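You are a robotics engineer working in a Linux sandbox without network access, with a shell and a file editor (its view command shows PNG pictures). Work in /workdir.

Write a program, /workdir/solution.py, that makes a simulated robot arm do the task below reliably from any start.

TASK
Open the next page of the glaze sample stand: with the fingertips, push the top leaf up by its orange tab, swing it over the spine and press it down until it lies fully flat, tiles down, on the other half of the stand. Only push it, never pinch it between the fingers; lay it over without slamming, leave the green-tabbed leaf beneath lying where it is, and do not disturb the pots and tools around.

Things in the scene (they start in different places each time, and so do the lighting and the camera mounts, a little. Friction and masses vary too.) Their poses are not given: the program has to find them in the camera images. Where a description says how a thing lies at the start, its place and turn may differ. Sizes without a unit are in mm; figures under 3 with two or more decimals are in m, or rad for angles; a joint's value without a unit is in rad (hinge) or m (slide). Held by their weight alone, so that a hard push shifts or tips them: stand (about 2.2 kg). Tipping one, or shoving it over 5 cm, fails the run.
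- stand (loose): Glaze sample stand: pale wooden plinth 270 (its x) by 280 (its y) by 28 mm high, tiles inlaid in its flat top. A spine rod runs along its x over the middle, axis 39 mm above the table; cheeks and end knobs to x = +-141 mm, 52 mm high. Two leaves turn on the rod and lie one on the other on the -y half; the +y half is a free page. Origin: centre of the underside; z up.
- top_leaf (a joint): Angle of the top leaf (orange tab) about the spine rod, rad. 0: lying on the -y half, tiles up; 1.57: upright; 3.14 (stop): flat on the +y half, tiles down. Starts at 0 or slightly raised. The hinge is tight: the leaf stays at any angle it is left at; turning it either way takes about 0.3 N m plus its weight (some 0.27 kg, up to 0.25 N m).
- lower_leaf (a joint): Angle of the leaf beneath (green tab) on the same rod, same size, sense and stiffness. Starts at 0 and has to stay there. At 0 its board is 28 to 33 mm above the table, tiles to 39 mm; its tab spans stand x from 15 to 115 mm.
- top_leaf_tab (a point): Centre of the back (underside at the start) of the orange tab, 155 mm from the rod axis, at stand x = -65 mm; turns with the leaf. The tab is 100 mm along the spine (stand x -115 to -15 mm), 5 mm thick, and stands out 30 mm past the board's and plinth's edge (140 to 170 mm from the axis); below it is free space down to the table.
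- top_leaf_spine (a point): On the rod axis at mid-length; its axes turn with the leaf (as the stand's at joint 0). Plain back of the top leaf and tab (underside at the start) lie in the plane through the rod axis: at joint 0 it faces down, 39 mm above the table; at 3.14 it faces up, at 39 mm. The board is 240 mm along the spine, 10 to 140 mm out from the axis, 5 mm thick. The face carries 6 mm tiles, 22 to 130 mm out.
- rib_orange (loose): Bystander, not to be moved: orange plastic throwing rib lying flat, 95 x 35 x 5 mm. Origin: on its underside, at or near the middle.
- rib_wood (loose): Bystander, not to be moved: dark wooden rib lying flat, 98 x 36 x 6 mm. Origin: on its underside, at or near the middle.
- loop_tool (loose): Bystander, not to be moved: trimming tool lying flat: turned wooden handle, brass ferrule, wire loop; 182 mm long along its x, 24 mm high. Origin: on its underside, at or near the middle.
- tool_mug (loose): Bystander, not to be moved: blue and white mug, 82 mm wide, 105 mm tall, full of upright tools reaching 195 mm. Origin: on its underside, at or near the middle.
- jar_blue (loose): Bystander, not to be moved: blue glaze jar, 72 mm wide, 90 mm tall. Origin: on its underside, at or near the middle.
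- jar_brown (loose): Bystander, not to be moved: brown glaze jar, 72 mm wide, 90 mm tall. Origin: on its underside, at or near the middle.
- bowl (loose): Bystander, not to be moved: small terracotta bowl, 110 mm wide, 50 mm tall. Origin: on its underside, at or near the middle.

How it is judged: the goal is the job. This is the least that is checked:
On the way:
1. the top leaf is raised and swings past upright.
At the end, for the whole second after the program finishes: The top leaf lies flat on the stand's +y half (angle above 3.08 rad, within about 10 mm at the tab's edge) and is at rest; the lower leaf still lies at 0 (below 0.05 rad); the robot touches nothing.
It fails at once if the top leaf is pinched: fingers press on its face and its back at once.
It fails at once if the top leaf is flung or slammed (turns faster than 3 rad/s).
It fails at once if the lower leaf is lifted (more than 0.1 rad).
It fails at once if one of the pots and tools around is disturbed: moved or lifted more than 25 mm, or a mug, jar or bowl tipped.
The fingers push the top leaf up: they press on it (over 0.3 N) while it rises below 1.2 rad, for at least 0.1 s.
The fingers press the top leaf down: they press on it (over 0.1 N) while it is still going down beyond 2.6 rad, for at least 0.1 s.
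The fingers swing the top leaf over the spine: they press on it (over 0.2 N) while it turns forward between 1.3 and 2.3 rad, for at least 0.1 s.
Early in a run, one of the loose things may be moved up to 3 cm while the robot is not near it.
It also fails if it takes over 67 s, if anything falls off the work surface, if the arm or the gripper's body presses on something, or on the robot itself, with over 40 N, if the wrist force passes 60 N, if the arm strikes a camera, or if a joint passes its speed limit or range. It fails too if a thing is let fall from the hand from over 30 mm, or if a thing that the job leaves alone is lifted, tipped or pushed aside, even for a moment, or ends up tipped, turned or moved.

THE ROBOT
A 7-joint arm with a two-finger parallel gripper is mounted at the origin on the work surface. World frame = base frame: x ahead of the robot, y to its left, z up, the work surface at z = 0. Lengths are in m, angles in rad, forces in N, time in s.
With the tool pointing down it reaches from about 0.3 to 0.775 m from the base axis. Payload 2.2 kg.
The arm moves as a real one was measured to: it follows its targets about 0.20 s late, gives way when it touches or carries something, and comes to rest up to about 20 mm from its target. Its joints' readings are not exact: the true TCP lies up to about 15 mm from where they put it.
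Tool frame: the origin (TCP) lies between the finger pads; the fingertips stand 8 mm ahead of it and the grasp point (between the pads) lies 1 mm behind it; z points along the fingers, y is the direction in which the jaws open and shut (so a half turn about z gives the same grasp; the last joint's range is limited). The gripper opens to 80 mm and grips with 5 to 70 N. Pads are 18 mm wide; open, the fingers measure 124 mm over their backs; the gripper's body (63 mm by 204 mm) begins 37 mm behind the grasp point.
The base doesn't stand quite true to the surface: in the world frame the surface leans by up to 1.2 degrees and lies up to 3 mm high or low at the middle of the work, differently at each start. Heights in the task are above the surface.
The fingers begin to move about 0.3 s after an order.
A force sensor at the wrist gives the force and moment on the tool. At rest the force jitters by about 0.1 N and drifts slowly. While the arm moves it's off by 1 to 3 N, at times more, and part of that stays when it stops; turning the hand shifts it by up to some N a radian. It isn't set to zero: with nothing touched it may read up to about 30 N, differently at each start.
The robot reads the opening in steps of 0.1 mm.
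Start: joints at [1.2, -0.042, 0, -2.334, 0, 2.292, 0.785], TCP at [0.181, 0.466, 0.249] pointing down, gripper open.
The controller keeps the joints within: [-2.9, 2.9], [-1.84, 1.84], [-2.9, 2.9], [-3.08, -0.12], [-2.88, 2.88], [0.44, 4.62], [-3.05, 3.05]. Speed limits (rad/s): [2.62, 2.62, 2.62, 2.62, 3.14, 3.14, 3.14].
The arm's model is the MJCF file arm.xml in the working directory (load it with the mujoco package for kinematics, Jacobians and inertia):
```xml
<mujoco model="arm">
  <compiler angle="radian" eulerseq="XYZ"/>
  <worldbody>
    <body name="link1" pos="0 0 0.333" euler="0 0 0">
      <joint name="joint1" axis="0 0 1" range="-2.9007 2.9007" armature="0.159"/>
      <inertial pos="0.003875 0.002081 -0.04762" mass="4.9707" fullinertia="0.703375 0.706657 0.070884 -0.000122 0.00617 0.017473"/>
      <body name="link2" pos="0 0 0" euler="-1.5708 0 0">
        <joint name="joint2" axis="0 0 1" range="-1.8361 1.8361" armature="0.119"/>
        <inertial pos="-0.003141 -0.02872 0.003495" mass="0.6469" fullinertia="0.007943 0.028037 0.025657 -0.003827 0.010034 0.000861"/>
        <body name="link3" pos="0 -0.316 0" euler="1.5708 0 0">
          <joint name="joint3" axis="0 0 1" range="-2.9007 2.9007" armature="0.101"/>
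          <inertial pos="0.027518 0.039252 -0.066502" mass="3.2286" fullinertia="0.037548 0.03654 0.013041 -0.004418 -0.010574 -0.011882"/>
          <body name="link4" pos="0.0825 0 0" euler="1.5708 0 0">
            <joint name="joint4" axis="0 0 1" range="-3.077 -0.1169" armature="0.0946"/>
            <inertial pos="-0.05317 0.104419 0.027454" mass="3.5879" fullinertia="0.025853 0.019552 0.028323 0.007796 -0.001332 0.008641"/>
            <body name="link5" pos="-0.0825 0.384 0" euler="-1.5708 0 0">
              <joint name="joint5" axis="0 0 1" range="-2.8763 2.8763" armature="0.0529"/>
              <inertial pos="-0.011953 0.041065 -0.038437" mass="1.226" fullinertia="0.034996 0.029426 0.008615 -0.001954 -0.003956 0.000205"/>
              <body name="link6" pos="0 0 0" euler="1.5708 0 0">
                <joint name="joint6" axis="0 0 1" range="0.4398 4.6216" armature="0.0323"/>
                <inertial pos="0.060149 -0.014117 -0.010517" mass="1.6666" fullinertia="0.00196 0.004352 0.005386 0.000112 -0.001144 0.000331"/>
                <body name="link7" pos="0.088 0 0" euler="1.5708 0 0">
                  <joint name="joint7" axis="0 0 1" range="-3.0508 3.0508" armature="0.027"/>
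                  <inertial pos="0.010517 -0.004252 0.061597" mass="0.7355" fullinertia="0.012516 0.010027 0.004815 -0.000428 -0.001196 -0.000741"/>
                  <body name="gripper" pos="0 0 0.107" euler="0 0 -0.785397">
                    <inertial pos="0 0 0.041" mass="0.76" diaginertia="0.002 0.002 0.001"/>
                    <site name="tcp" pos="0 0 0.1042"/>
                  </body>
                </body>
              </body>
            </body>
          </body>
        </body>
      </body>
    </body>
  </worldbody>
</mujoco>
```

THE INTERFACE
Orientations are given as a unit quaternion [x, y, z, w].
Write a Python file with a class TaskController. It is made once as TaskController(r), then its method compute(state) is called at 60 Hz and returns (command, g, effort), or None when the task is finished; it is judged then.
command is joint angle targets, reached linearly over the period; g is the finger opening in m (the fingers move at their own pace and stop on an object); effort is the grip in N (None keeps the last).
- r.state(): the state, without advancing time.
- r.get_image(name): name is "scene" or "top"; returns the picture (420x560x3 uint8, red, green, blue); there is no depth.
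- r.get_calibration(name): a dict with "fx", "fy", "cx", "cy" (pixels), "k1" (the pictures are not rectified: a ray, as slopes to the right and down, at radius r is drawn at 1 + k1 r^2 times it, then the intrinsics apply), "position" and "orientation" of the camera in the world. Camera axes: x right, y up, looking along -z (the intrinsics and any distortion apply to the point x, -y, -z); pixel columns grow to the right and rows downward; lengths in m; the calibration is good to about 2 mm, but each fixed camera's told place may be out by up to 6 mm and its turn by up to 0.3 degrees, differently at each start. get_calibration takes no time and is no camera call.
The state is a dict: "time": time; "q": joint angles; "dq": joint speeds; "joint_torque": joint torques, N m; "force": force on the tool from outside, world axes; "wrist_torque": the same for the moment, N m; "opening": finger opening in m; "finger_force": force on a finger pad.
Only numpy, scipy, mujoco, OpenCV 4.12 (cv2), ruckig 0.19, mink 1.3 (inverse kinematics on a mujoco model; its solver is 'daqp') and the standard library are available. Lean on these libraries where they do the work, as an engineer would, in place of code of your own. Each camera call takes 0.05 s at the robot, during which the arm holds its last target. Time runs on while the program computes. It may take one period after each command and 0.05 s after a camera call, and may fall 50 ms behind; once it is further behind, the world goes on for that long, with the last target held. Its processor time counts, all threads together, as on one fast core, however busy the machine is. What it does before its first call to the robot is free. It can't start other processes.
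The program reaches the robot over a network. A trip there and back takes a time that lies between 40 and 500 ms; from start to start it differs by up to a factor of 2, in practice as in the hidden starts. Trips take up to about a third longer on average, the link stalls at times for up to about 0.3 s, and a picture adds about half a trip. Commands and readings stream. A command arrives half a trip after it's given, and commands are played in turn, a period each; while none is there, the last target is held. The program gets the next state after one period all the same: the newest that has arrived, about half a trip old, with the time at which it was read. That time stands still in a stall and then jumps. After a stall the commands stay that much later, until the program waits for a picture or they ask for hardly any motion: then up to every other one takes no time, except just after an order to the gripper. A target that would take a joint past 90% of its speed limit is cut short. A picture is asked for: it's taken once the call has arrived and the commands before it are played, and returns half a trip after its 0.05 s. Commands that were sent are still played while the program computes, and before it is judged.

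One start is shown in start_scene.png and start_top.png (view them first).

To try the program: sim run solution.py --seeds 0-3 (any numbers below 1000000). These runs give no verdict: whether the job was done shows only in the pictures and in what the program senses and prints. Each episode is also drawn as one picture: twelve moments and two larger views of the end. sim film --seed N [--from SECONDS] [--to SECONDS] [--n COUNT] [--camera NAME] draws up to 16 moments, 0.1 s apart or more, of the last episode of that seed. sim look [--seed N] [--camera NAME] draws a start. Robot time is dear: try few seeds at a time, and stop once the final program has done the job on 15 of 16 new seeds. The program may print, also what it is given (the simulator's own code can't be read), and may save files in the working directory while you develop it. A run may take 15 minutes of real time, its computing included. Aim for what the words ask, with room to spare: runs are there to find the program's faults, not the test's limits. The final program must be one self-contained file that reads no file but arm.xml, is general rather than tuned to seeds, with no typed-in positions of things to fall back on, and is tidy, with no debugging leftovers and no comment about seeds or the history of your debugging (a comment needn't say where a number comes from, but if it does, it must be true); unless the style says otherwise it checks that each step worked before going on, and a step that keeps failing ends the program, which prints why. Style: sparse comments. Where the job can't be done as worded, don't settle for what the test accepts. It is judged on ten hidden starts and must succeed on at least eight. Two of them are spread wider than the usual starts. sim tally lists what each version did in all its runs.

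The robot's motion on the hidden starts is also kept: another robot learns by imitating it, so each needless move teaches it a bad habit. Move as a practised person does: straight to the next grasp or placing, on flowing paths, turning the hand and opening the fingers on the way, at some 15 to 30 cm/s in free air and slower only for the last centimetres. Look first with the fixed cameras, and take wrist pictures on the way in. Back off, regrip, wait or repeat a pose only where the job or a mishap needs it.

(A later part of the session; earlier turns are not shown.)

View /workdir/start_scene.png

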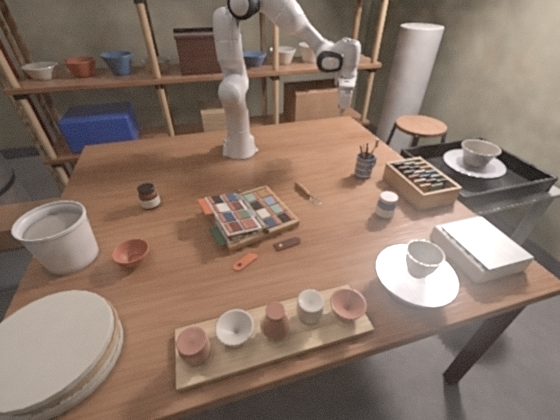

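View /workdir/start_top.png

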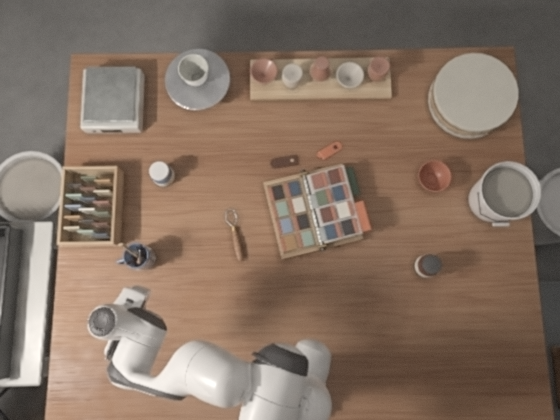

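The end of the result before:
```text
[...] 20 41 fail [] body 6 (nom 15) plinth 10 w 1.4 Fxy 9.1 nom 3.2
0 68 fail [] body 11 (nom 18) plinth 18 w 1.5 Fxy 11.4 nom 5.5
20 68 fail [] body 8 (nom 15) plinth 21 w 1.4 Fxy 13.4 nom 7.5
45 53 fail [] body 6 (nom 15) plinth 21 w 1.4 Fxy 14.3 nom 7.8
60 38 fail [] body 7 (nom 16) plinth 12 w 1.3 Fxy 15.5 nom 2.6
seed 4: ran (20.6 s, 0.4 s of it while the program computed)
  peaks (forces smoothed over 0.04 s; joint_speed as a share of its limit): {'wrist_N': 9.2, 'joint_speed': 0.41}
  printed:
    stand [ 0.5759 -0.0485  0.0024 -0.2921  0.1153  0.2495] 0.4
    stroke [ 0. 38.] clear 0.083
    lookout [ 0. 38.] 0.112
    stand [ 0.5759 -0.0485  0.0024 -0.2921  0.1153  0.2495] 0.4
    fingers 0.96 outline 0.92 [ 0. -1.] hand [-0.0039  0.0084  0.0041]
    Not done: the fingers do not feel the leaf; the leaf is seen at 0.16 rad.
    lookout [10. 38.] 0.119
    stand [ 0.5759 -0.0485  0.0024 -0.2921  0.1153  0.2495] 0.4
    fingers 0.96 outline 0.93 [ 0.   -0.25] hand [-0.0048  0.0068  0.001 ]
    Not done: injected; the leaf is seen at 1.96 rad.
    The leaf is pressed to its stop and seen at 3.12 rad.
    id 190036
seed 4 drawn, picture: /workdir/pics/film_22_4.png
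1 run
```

```bash
cd /workdir; cat solution.py; python -m pyflakes solution.py 2>&1 | head; awk 'length>115' solution.py
```

View /workdir/pics/film_22_4.png

```text
"""Turn the top leaf of the glaze sample stand over with the closed fingertips.

Both fixed cameras locate the stand and, once it is beside the tab, the hand, so that camera and
joint errors cancel. One stroke then scoops under the tab, swings over and presses the leaf flat.
"""
from collections import deque
from itertools import product

import cv2
import mink
import mujoco
import numpy as np
from scipy.interpolate import CubicSpline, PchipInterpolator
from scipy.ndimage import gaussian_filter1d
from scipy.optimize import least_squares
from scipy.spatial import ConvexHull
from scipy.spatial.transform import Rotation

cv2.setNumThreads(1)

DT = 1 / 60
ATTEMPTS = 3

AXIS_Z = 0.039
PAGE_Z = 0.028
TAB_X = -0.065
TAB_EDGE = 0.17
PUSH_RADIUS = 0.148
LOW_LEAF = 0.6
SEEN_FLAT = 3.02
PRESS_PITCH = np.radians(65)
FREE_SPEED, SWING_SPEED, SCOOP_SPEED, PRESS_SPEED = 0.28, 0.18, 0.055, 0.027

GLAZES = dict(charcoal=(75, 72, 71), celadon=(153, 166, 153), sky=(145, 155, 167),
              ochre=(171, 139, 106), cobalt=(87, 100, 113), white=(201, 194, 182),
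              pink=(155, 114, 102), green=(116, 124, 106), oxblood=(118, 86, 76))
BISQUE, WOOD, BOARD = (165, 125, 107), (190, 158, 132), (195, 186, 178)


class Mishap(Exception):
    """A step did not work."""


def mirrored(*points):
    return np.array([(x * i, y * j, z) for x, y, z in points for i in (1, -1) for j in (1, -1)])


# Hand shapes in the tool frame. Paths are laid out for NOSE, the fingertips' leading corner.
NOSE = np.array([0.009, -0.014, 0.008])
FINGERS = mirrored((0.009, 0.014, 0.008), (0.010, 0.026, -0.034))
BODY = mirrored((0.017, 0.096, -0.039), (0.019, 0.101, -0.048), (0.019, 0.099, -0.1), (0.029, 0.03, -0.1))
WRIST = mirrored((0.044, 0.018, -0.108), (0.018, 0.044, -0.108), (0.044, 0.018, -0.2), (0.018, 0.044, -0.2))
HAND_FACES = [ConvexHull(solid).equations for solid in (BODY, WRIST)]


def rot_z(angle):
    return Rotation.from_rotvec([0, 0, angle]).as_matrix()


def tool_axes(heading, pitch):
    """Jaw axis level at `heading`, fingers pointing to its left and `pitch` below the horizontal."""
    c, s = np.cos(pitch), np.sin(pitch)
    return rot_z(heading) @ np.array([[0, 1, 0], [s, 0, c], [c, 0, -s]])


def leaf_point(x, r, h, angle):
    """Stand coordinates of the point `r` out from the rod and `h` above the leaf's back."""
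    c, s = np.cos(angle), np.sin(angle)
    return np.stack(np.broadcast_arrays(x, h * s - r * c, AXIS_Z + r * s + h * c), -1)


def polar(point):
    """Distance from the rod and leaf angle of a point in stand coordinates."""
    y, z = point[1], point[2] - AXIS_Z
    return np.hypot(y, z), np.pi / 2 + np.arctan2(y, z)


class Stand:
    def __init__(self, params):
        self.params = np.array(params, float)
        self.origin, self.yaw, self.leaf = self.params[:3], params[3], params[4]
        self.scene_slip = params[5]  # sideways disagreement of the two cameras, in scene pixels
        self.axes = rot_z(self.yaw)

    def to_world(self, points):
        return points @ self.axes.T + self.origin

    def from_world(self, points):
        return (points - self.origin) @ self.axes


# ---------------------------------------------------------------- vision

class View:
    def __init__(self, robot, name):
        self.image = robot.get_image(name).astype(np.float32)
        self.q = robot.state()["q"]
        self.cal = robot.get_calibration(name)
        self.eye = np.asarray(self.cal["position"])
        self.axes = Rotation.from_quat(self.cal["orientation"]).as_matrix()

    def project(self, points):
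        c, p = self.cal, (points - self.eye) @ self.axes
        slopes = p[..., :2] / p[..., 2:] * [-1, 1]
        slopes *= 1 + c["k1"] * np.sum(slopes**2, -1, keepdims=True)
        return slopes * [c["fx"], c["fy"]] + [c["cx"], c["cy"]]

    def sample(self, pixels):
        return cv2.remap(self.image, pixels.astype(np.float32), None, cv2.INTER_CUBIC)

    def colours(self, points):
        return self.sample(self.project(points))

    def sees(self, points, balls):
        """Which points are not hidden behind the balls that stand in for the arm."""
        rays = points - self.eye
        length = np.linalg.norm(rays, axis=-1, keepdims=True)
        centres = balls[:, :3] - self.eye
        depth = rays / length @ centres.T
        miss = np.sum(centres**2, 1) - depth**2 + np.maximum(depth - length, 0)**2
        return np.all(miss > balls[:, 3]**2, -1)


def paint(ground, *columns):
    """Texture of one tiled half at 1 mm a cell; rows run along the spine, columns away from it."""
    texture = np.full((300, 150, 3), ground, np.float32)
    for r, names in zip((22, 79), columns):
        for x, name in zip((62, 121, 179, 238), names.split()):
            texture[x - 25:x + 26, r:r + 52] = BISQUE
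            texture[x - 25:x + 26, r + 2:r + 38] = GLAZES[name]
    return cv2.GaussianBlur(texture, (0, 0), 2.5)


PAGE = paint(WOOD, "celadon charcoal white cobalt", "ochre sky celadon charcoal")
LEAF = paint(BOARD, "cobalt oxblood green pink", "charcoal white cobalt oxblood")


def standardise(colours):
    return ((colours - colours.mean(0)) / (colours.std(0) + 1)).ravel()


def search_stand(top):
    cell = 0.006
    x, y = np.meshgrid(np.arange(0.2, 0.95, cell), np.arange(-0.5, 0.5, cell), indexing="ij")
    plan = top.colours(np.dstack([x, y, np.full_like(x, AXIS_Z)]))
    pattern = cv2.resize(np.hstack([LEAF[:, ::-1], PAGE]), (50, 50), interpolation=cv2.INTER_AREA)
    found = []
    for turn in range(-90, 91, 6):
        turned = cv2.warpAffine(pattern, cv2.getRotationMatrix2D((24.5, 24.5), turn, 1), (50, 50))
        _, score, _, (j, i) = cv2.minMaxLoc(cv2.matchTemplate(plan, turned[7:-7, 7:-7], cv2.TM_CCOEFF_NORMED))
        found.append((score, x[i, j] + 17.5 * cell, y[i, j] + 17.5 * cell, np.radians(turn)))
    return max(found)[1:]


def fit_stand(views, guess, balls):
    """Align the tile textures with both pictures. Returns the stand and the remaining mismatch."""
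    rows, columns = np.meshgrid(np.arange(34, 267, 4), np.arange(22, 137, 3), indexing="ij")
    x, r = (rows - 150) / 1000, columns / 1000
    page = np.dstack([x, r, np.full_like(x, PAGE_Z)])

    def halves(stand):
        return stand.to_world(page), stand.to_world(leaf_point(x, r, 0.011, stand.leaf))

    parts = []
    for (k, view), (half, texture) in product(enumerate(views), enumerate((PAGE, LEAF))):
        seen = view.sees(halves(guess)[half], balls)
        if seen.mean() > 0.25:
            parts.append((k, half, seen, standardise(texture[rows, columns][seen])))
    if len(parts) < 3:
        return guess, np.inf

    def residual(params):
        stand = Stand(params)
        points = halves(stand)
        return np.concatenate([
            standardise(views[k].sample(views[k].project(points[half]) + [k * stand.scene_slip, 0])[seen]) - wanted
            for k, half, seen, wanted in parts])

    unit = np.array([0.001, 0.001, 0.001, 0.007, 0.01, 0.3])

    def jacobian(step):
        return np.stack([(residual(guess.params + (step + d) * unit)
                          - residual(guess.params + (step - d) * unit)) / 2 for d in np.eye(6)], 1)

    fit = least_squares(lambda step: residual(guess.params + step * unit), np.zeros(6), jacobian,
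                        method="lm", ftol=1e-3, max_nfev=15)
    return Stand(guess.params + fit.x * unit), np.sqrt(np.mean(fit.fun**2))


def locate_stand(views, balls, last=None):
    if last is not None:
        stand, mismatch = fit_stand(views, last, balls)
        if mismatch < 0.6:
            return stand
    x, y, yaw = search_stand(views[0])
    for leaf in (0.1, 0.25, 0.0, 0.45):
        stand, mismatch = fit_stand(views, Stand([x, y, 0, yaw, leaf, 0]), balls)
        if mismatch < 0.7:
            return stand
    raise Mishap("the stand is not to be seen")


def tab_angle(views, stand):
    """The leaf angle, anywhere in its range, at which the orange tab stands out best."""
    angles = np.arange(-0.1, np.pi + 0.2, 0.01)
    dx, dr = (a.ravel() for a in np.meshgrid(np.arange(-62, 63, 4) / 1000, np.arange(-22, 23, 4) / 1000))
    inside = (np.abs(dx) < 0.05) & (np.abs(dr) < 0.015)
    points = stand.to_world(leaf_point(TAB_X + dx, 0.155 + dr, 0.002, angles[:, None]))
    score = 0
    for k, view in enumerate(views):
        colour = view.sample(view.project(points) + [k * stand.scene_slip, 0])
        orange = colour[..., 0] - colour[..., 1]
        score = score + orange[:, inside].mean(1) - orange[:, ~inside].mean(1)
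    return angles[np.argmax(score)]


def find_pots(top, stand):
    """Points on the bowl's rim and the brown jar's lid on the tab's side, in stand coordinates."""
    x, y = np.meshgrid(np.arange(-0.35, 0.15, 0.005), np.arange(-0.45, -0.19, 0.005))
    found = []
    for height, is_pot in ((0.05, lambda red, light: red > 1.14),
                           (0.09, lambda red, light: (red < 0.9) & (light < 0.85))):
        points = np.dstack([x, y, np.full_like(x, height)])
        colour = np.maximum(top.colours(stand.to_world(points)), 1)
        red, light = colour[..., 0] / colour[..., 1], colour.sum(-1)
        mask = np.uint8(is_pot(red / np.median(red), light / np.median(light)))
        mask = cv2.morphologyEx(mask, cv2.MORPH_OPEN, cv2.getStructuringElement(cv2.MORPH_ELLIPSE, (8, 8)))
        found.append(points[cv2.dilate(mask, np.ones((3, 3))) > 0])
    return np.vstack(found)


def spot_fingers(top, p, R):
    """Shift of the two white fingers in the top picture, within the plane of their upper side."""
    pattern = np.full((44, 72), 0.25, np.float32)
    for side in (1, -1):
        outline = np.array([(9, 0), (14, 0), (16, 16), (26, 38), (14, 38), (7, 20)]) * [side, 1] + [35.5, 10]
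        cv2.fillPoly(pattern, [np.int32(outline * 16)], 1, shift=4)
    pattern[10:32, 29:43] = 0.1
    z, y = np.meshgrid(np.arange(65, -70, -1) / 1000, np.arange(-70, 71) / 1000, indexing="ij")
    blue = top.colours(p + np.dstack([np.full_like(z, NOSE[0]), y, z]) @ R.T)[..., 2]
    match = cv2.matchTemplate(blue, cv2.GaussianBlur(pattern, (0, 0), 2), cv2.TM_CCOEFF_NORMED)
    _, score, _, (j, i) = cv2.minMaxLoc(match)
    return score, R @ [0, y[i, j] + 0.0355, z[i, j] - 0.0095 - NOSE[2]]


def spot_outline(scene, p, R):
    """Pixel shift of the grey hand's outline against the brown table in the scene picture."""
    zoom, half, play = 4, 160, 32
    centre = scene.project(p - 0.05 * R[:, 2])
    span = np.arange(-half - play, half + play + 1) / zoom
    colour = np.maximum(scene.sample(np.dstack(np.meshgrid(span, span)) + centre), 0) + 4
    greyness = np.clip(colour[..., 2] / colour[..., 0], 0.6, 0.95)

    def draw(*solids):
        shape = np.zeros((2 * half + 1, 2 * half + 1), np.float32)
        for solid in solids:
            corners = (scene.project(p + solid @ R.T) - centre) * zoom + half
            cv2.fillConvexPoly(shape, cv2.convexHull(np.int32(corners * 16)), 1, shift=4)
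        return shape

    front = cv2.dilate(draw(FINGERS, np.maximum(BODY, [-1, -1, -0.075])), np.ones((25, 25)))
    shape = cv2.GaussianBlur(draw(FINGERS, BODY, WRIST), (0, 0), 3)
    _, score, _, at = cv2.minMaxLoc(cv2.matchTemplate(greyness, shape, cv2.TM_CCOEFF_NORMED, mask=front))
    return score, (np.array(at) - play) / zoom


def locate_hand(views, stand, fk):
    """Where the cameras see the TCP, less where the joint readings put it."""
    top, scene = views
    p, R = fk(top.q)
    finger_score, shift = spot_fingers(top, p, R)
    ray = p + shift - top.eye
    ray /= ray[2]
    offset = shift - ray * shift[2]
    p, R = fk(scene.q)
    outline_score, pixels = spot_outline(scene, p + offset, R)
    pixels -= [stand.scene_slip, 0]
    along = (scene.project(p + offset + 0.01 * ray) - scene.project(p + offset)) / 0.01
    rise = along @ pixels / (along @ along)
    if finger_score < 0.68 or outline_score < 0.7 or np.linalg.norm(pixels - rise * along) > 2:
        raise Mishap("the cameras do not agree on where the hand is")
    return offset + rise * ray


# ---------------------------------------------------------------- motion

class Arm:
    """Follows tool poses by inverting a model of the servo that was fitted to recorded motions.

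    The servo acts as springs and dampers at the joints and at the TCP, against dry friction
    and a small error in its gravity compensation.
    """
    JOINT_SPRING = np.array([35.7, 26.7, 38.1, 9.3, 31.6, 30.4, 9.9])
    JOINT_DAMPER = np.array([5.9, 6.5, 5.2, 3.1, 4.0, 4.0, 1.65])
    TCP_SPRING, TCP_DAMPER = np.repeat([279, 14.4], 3), np.repeat([33.3, 2.1], 3)
    FRICTION = np.array([0.62, 0.65, 0.55, 0.45, 0.68, 0.65, 0.32])
    BIAS = np.array([-0.04, -0.48, -0.12, 0.34, -0.15, -0.04, -0.04])
    PAYLOAD, OVERLIFT = 5.6, 0.023
    SMOOTHING, REVERSAL = 0.07, 0.001
    GAIN, INTEGRAL_GAIN = 0.6, 1.5

    def __init__(self):
        self.model = mujoco.MjModel.from_xml_path("arm.xml")
        self.data = mujoco.MjData(self.model)
        self.config = mink.Configuration(self.model)
        self.tool = mink.FrameTask("tcp", "site", 1.0, 0.3)
        self.elbow = mink.PostureTask(self.model, [0, 0, 0.02, 0, 0, 0, 0], gain=0.05)
        self.elbow.set_target(np.zeros(7))
        self.limits = [mink.ConfigurationLimit(self.model, min_distance_from_limits=0.1)]
        self.speed, self.drag, self.integral, self.error = np.zeros((4, 7))
        self.goal = self.trail = self.read_at = None

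    def start(self, q):
        self.goal = np.array(q)
        self.trail = deque([self.goal] * 30, maxlen=30)

    def fk(self, q):
        self.config.update(q)
        site = self.config.data.site("tcp")
        return site.xpos.copy(), site.xmat.reshape(3, 3).copy()

    def balls(self, q):
        """Centres and radii of balls that cover the arm."""
        p, R = self.fk(q)
        joints = [self.config.data.body(f"link{i}").xpos for i in (2, 3, 4, 5, 7)] + [p - 0.12 * R[:, 2]]
        links = np.vstack([np.linspace(a, b, 6) for a, b in zip(joints, joints[1:])])
        hand = p + np.linspace([0, -0.08, -0.06], [0, 0.08, -0.06], 5) @ R.T
        return np.vstack([np.insert(links, 3, 0.1, 1), np.insert(hand, 3, 0.05, 1)])

    def jacobian(self, q):
        self.data.qpos = q
        mujoco.mj_forward(self.model, self.data)
        J = np.zeros((6, 7))
        mujoco.mj_jacSite(self.model, self.data, J[:3], J[3:], self.model.site("tcp").id)
        return J

    def tcp_speed(self, state):
        return np.linalg.norm(self.jacobian(state["q"])[:3] @ state["dq"])

    def command(self, p, R, state):
        self.config.update(self.goal)
        self.tool.set_target(mink.SE3.from_rotation_and_translation(mink.SO3.from_matrix(R), p))
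        step = mink.solve_ik(self.config, [self.tool, self.elbow], 1, "daqp", 1e-4, limits=self.limits)
        self.goal = self.goal + step / max(1, np.abs(step).max() / (1.8 * DT))

        accel = ((self.goal - self.trail[-1]) / self.SMOOTHING - 2 * self.speed) / self.SMOOTHING
        self.speed = self.speed + accel * DT
        q = self.trail[-1] + self.speed * DT
        self.trail.append(q)
        self.drag = np.clip(self.drag + self.speed * DT / self.REVERSAL, -1, 1)

        J = self.jacobian(q)
        spring = np.diag(self.JOINT_SPRING) + J.T * self.TCP_SPRING @ J
        damper = np.diag(self.JOINT_DAMPER) + J.T * self.TCP_DAMPER @ J
        inertial = np.zeros(7)
        mujoco.mj_mulM(self.model, self.data, inertial, accel)
        torque = (inertial + damper @ self.speed + self.FRICTION * self.drag - self.BIAS
                  + self.PAYLOAD * J[2] - self.OVERLIFT * self.data.qfrc_bias)

        if state["time"] != self.read_at:
            # Compared with the nearest recent pose, so that a late link is not taken for an error.
            errors = np.array(self.trail)[:-4] - state["q"]
            distance = np.linalg.norm(errors @ J.T * np.repeat([1, 0.1], 3), axis=1)
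            error = errors[np.argmin(distance)]
            self.error += 0.4 * (error / max(1, np.abs(error).max() / 0.04) - self.error)
            self.integral = np.clip(self.integral + self.INTEGRAL_GAIN * DT * self.error, -0.04, 0.04)
            self.read_at = state["time"]
        return q + np.linalg.solve(spring, torque) + self.GAIN * self.error + self.integral


def sample_path(waypoints):
    """Rows of (x, y, z, skew, pitch), one a period, through rows of (x, y, z, skew, pitch, speed)."""
    w = np.array(waypoints)
    knots = np.r_[0, np.cumsum(np.linalg.norm(np.diff(w[:, :5], axis=0) * [1, 1, 1, 0.1, 0.1], axis=1) + 1e-4)]
    s = np.linspace(0, knots[-1], 600)
    ramp = np.sqrt(2 * 0.6 * (np.minimum(s, s[-1] - s) + 2e-4))
    speed = np.minimum(np.sqrt(np.interp(s, knots, w[:, 5]**2)), ramp)
    t = np.r_[0, np.cumsum(np.diff(s) / speed[1:])]
    s = gaussian_filter1d(np.interp(np.arange(-4 * DT, t[-1] + 6 * DT, DT), t, s), 2.5, mode="nearest")
    return np.hstack([CubicSpline(knots, w[:, :3], bc_type="natural")(s), PchipInterpolator(knots, w[:, 3:5])(s)])


class Stroke:
    """Nose waypoints, in stand coordinates, for one way of holding the hand to the tab."""

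    def __init__(self, skew, pitch):
        self.skew, self.pitch = skew, pitch
        self.x = TAB_X + NOSE[1] - 0.019 * min(1, skew / 0.5)
        self.floor = 2 * NOSE[0] * np.cos(pitch) + 0.005
        # Reach in no further than the sloping fingers fit under the tab: they would wedge.
        self.slope = np.arctan2(np.sin(pitch), np.cos(pitch) * np.cos(skew) - 0.27 * np.sin(skew))
        self.bite = np.clip((AXIS_Z - self.floor - 0.004) / np.tan(self.slope), 0.012, 0.017)

    def at(self, r, h, angle, speed):
        point = leaf_point(self.x, r, h, angle)
        point[2] = max(point[2], self.floor)
        turned = 0.5 - 0.5 * np.cos(np.interp(angle, [0.5, 2.9], [0, np.pi]))
        return [*point, (1 - turned) * self.skew, self.pitch + turned * (PRESS_PITCH - self.pitch), speed]

    def way_in(self, leaf):
        r = TAB_EDGE - self.bite
        scoop = [self.at(r + 0.016, -0.03, leaf, SCOOP_SPEED), self.at(r, -0.02, leaf, SCOOP_SPEED)]
        if leaf > LOW_LEAF:
            return scoop
        return [self.at(TAB_EDGE + 0.022, 0.012, leaf, 0.12), *scoop]

    def swing(self, leaf):
        first, last = leaf + 0.02, 2.92
        angles = np.linspace(first, last, 2 + int((last - first) / 0.2))
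        speeds = np.interp(np.minimum(angles - first, 1.4 * (last - angles)), [0, 0.55], [0.07, SWING_SPEED])
        radii = np.interp(angles - self.slope, [-0.2, 0.5], [TAB_EDGE - self.bite, PUSH_RADIUS])
        arc = [self.at(r, 0, a, v) for r, a, v in zip(radii, angles, speeds)]
        return [*arc, *(self.at(radii[-1], h, np.pi, PRESS_SPEED) for h in (-0.02, 0, 0.025))]


def pot_clearance(pots, waypoint):
    """Least distance from the hand to the pots, negative where they overlap."""
    p = (pots - waypoint[:3]) @ tool_axes(-waypoint[3], waypoint[4]) + NOSE
    return min((p @ faces[:, :3].T + faces[:, 3]).max(1).min(initial=1) for faces in HAND_FACES)


def overreach(stand, waypoint):
    """How far the wrist would lie beyond the distance at which the elbow is still well bent."""
    R = tool_axes(stand.yaw - waypoint[3], waypoint[4])
    wrist = stand.to_world(np.array(waypoint[:3])) + R @ ([0, 0, -0.211] - NOSE)
    return max(np.linalg.norm(wrist - [0, 0, 0.333]) - 0.755, 0)


def choose_stroke(stand, leaf, pots):
    """Prefer a flat hand square to the tab; skew or steepen it for reach or to clear a pot."""
    def clearance(stroke):
        return min(pot_clearance(pots, w) for w in stroke.way_in(leaf))

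    def cost(stroke):
        return (stroke.skew + 3 * stroke.pitch + 40 * overreach(stand, stroke.way_in(leaf)[0])
                + 80 * max(0.02 - clearance(stroke), 0))

    strokes = (Stroke(*np.radians(hold)) for hold in product(range(0, 61, 5), range(38, 69, 3)))
    best = min((s for s in strokes if s.slope < np.radians(76)), key=cost)
    if clearance(best) < 0:
        raise Mishap("a pot leaves no room for the hand at the tab")
    return best


def choose_lookout(stand, leaf, pots, stroke, tried):
    """A pose above and outside the tab in which the forearm does not hide the fingers from above."""
    def cost(w):
        nose = stand.to_world(np.array(w[:3]))
        twist = stand.yaw - w[3] - np.arctan2(nose[1], nose[0])
        return (abs(w[3] - stroke.skew) + abs(w[4] - stroke.pitch) + 10 * w[2] + 3 * max(twist - 0.45, 0)
                + 40 * overreach(stand, w) + 80 * max(0.035 - pot_clearance(pots, w), 0)
                + sum(abs(w[3] - t[3]) < 0.15 for t in tried))

    height = 0.095 + 0.15 * min(leaf, 0.3)
    return min(([stroke.x, -0.208, height + lift, *np.radians([skew, pitch]), 0.15]
                for skew, pitch, lift in product(range(0, 61, 5), (38, 41, 44), (0, 0.02, 0.04))), key=cost)


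# ---------------------------------------------------------------- task

class TaskController:
    def __init__(self, r):
        self.robot, self.arm = r, Arm()
        self.offset = np.zeros(3)
        self.stand = None
        self.steps = self.run()

    def compute(self, state):
        self.state = state
        try:
            return next(self.steps), 0.0, 20.0
        except StopIteration:
            return None
        except Mishap as why:
            print(f"Giving up: {why}.")
            return None

    def look(self):
        views = [View(self.robot, name) for name in ("top", "scene")]
        self.state = self.robot.state()
        return views

    def waypoint(self, q, speed=FREE_SPEED):
        p, R = self.arm.fk(q)
        heading = np.arctan2(R[1, 1], R[0, 1])
        pitch = np.arctan2(-R[2, 2], R[2, 0])
        return [*self.stand.from_world(p + self.offset + R @ NOSE), self.stand.yaw - heading, pitch, speed]

    def follow(self, waypoints):
        for *nose, skew, pitch in sample_path([self.waypoint(self.arm.goal), *waypoints]):
            R = tool_axes(self.stand.yaw - skew, pitch)
            self.target = self.stand.to_world(np.array(nose)) - self.offset - R @ NOSE, R
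            yield self.arm.command(*self.target, self.state)

    def settle(self):
        speeds = deque([1.0], maxlen=6)
        for _ in range(90):
            speeds.append(self.arm.tcp_speed(self.state))
            if max(speeds) < 0.015:
                return
            yield self.arm.command(*self.target, self.state)

    def survey(self):
        """Find the stand and return the pots on the tab's side."""
        for tries_left in reversed(range(ATTEMPTS)):
            views = self.look()
            try:
                self.stand = locate_stand(views, self.arm.balls(self.state["q"]))
                return find_pots(views[0], self.stand)
            except Mishap:
                if not tries_left:
                    raise

    def approach(self, lookout):
        """From the start, high over the mug and the stand and wide of the robot's base."""
        here, via = np.array(self.waypoint(self.arm.goal)), []
        for share, height in ((0.35, 0.26), (0.75, 0.23)):
            point = here + share * (lookout - here)
            world = self.stand.to_world(point[:3])
            world[:2] *= max(1, 0.42 / np.hypot(*world[:2]))
            via.append([*self.stand.from_world(world)[:2], height, *point[3:5], FREE_SPEED])
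        yield from self.follow([*via, lookout])

    def circle_back(self, stroke, leaf, end):
        """Return behind the leaf on an arc outside its reach."""
        angles = np.arange(polar(self.waypoint(self.arm.goal))[1] - 0.15, max(leaf, 0.7), -0.4)
        yield from self.follow([*(stroke.at(0.23, 0, a, 0.22) for a in angles), end])

    def take_fix(self):
        yield from self.settle()
        views = self.look()
        self.stand = locate_stand(views, self.arm.balls(self.state["q"]), self.stand)
        self.offset = locate_hand(views, self.stand, self.arm.fk)

    def turn(self, stroke, leaf):
        """Scoop, swing and press, checking by feel that the leaf comes along and meets its stop."""
        rest = self.state["force"]
        recent, lifting, before_stop = deque(maxlen=4), [], deque(maxlen=12)
        for command in self.follow([*stroke.way_in(leaf), *stroke.swing(leaf)]):
            yield command
            recent.append((self.state["force"] - rest) @ self.stand.axes)
            force = np.mean(recent, 0)
            radius, angle = polar(self.waypoint(self.state["q"]))
            if angle < 2.93 or not before_stop:
                before_stop.append(force[2])
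                if np.linalg.norm(force) > 15:
                    raise Mishap("the hand met something in its way")
            else:
                pressing = force[2] - np.mean(before_stop)
                stopped = self.arm.tcp_speed(self.state) < PRESS_SPEED / 2
                if pressing > (4.5 if stopped else 12):
                    return
            if leaf <= LOW_LEAF and radius < TAB_EDGE:
                if leaf + 0.1 < angle < leaf + 0.5:
                    lifting.append(-force[1] * np.sin(angle) - force[2] * np.cos(angle))
                elif angle > leaf + 0.5 and lifting and np.mean(lifting) < 0.7:
                    raise Mishap("the fingers do not feel the leaf")
        raise Mishap("the leaf did not come down on the stand")

    def withdraw(self):
        x, y, z, skew, pitch, _ = self.waypoint(self.state["q"])
        radius, angle = polar([x, y, z])
        if angle > 2.6:
            away = [[x, y - 0.003, z + 0.03], [x, y - 0.025, z + 0.1]]
        elif radius < TAB_EDGE + 0.02:
            away = [leaf_point(x, TAB_EDGE + 0.025, 0, max(angle - 0.1, 0.05))]
        else:
            return
        yield from self.follow([[*point, skew, pitch, 0.2] for point in away])

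    def run(self):
        self.arm.start(self.state["q"])
        pots = self.survey()
        leaf = np.clip(self.stand.leaf, 0, LOW_LEAF)
        stroke = choose_stroke(self.stand, leaf, pots)
        lookouts = [choose_lookout(self.stand, leaf, pots, stroke, [])]
        yield from self.approach(lookouts[0])
        for tries_left in reversed(range(ATTEMPTS)):
            trouble = None
            try:
                if leaf <= LOW_LEAF:
                    yield from self.take_fix()
                    leaf = np.clip(self.stand.leaf, 0, LOW_LEAF)
                yield from self.turn(stroke, leaf)
            except Mishap as why:
                trouble = why
            yield from self.withdraw()
            seen = tab_angle(self.look(), self.stand)
            if trouble is None and seen > SEEN_FLAT:
                print(f"The leaf is pressed to its stop and seen at {seen:.2f} rad.")
                return
            print(f"Not done: {trouble or 'the leaf is not flat'}; the leaf is seen at {seen:.2f} rad.")
            leaf = np.clip(seen, 0, 2.7)
            if tries_left and leaf > LOW_LEAF:
                yield from self.circle_back(stroke, leaf, stroke.at(0.2, -0.05, leaf, 0.15))
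            elif tries_left:
                lookouts.append(choose_lookout(self.stand, leaf, pots, stroke, lookouts))
                yield from self.circle_back(stroke, leaf, lookouts[-1])
        raise Mishap(f"{ATTEMPTS} attempts failed")
```

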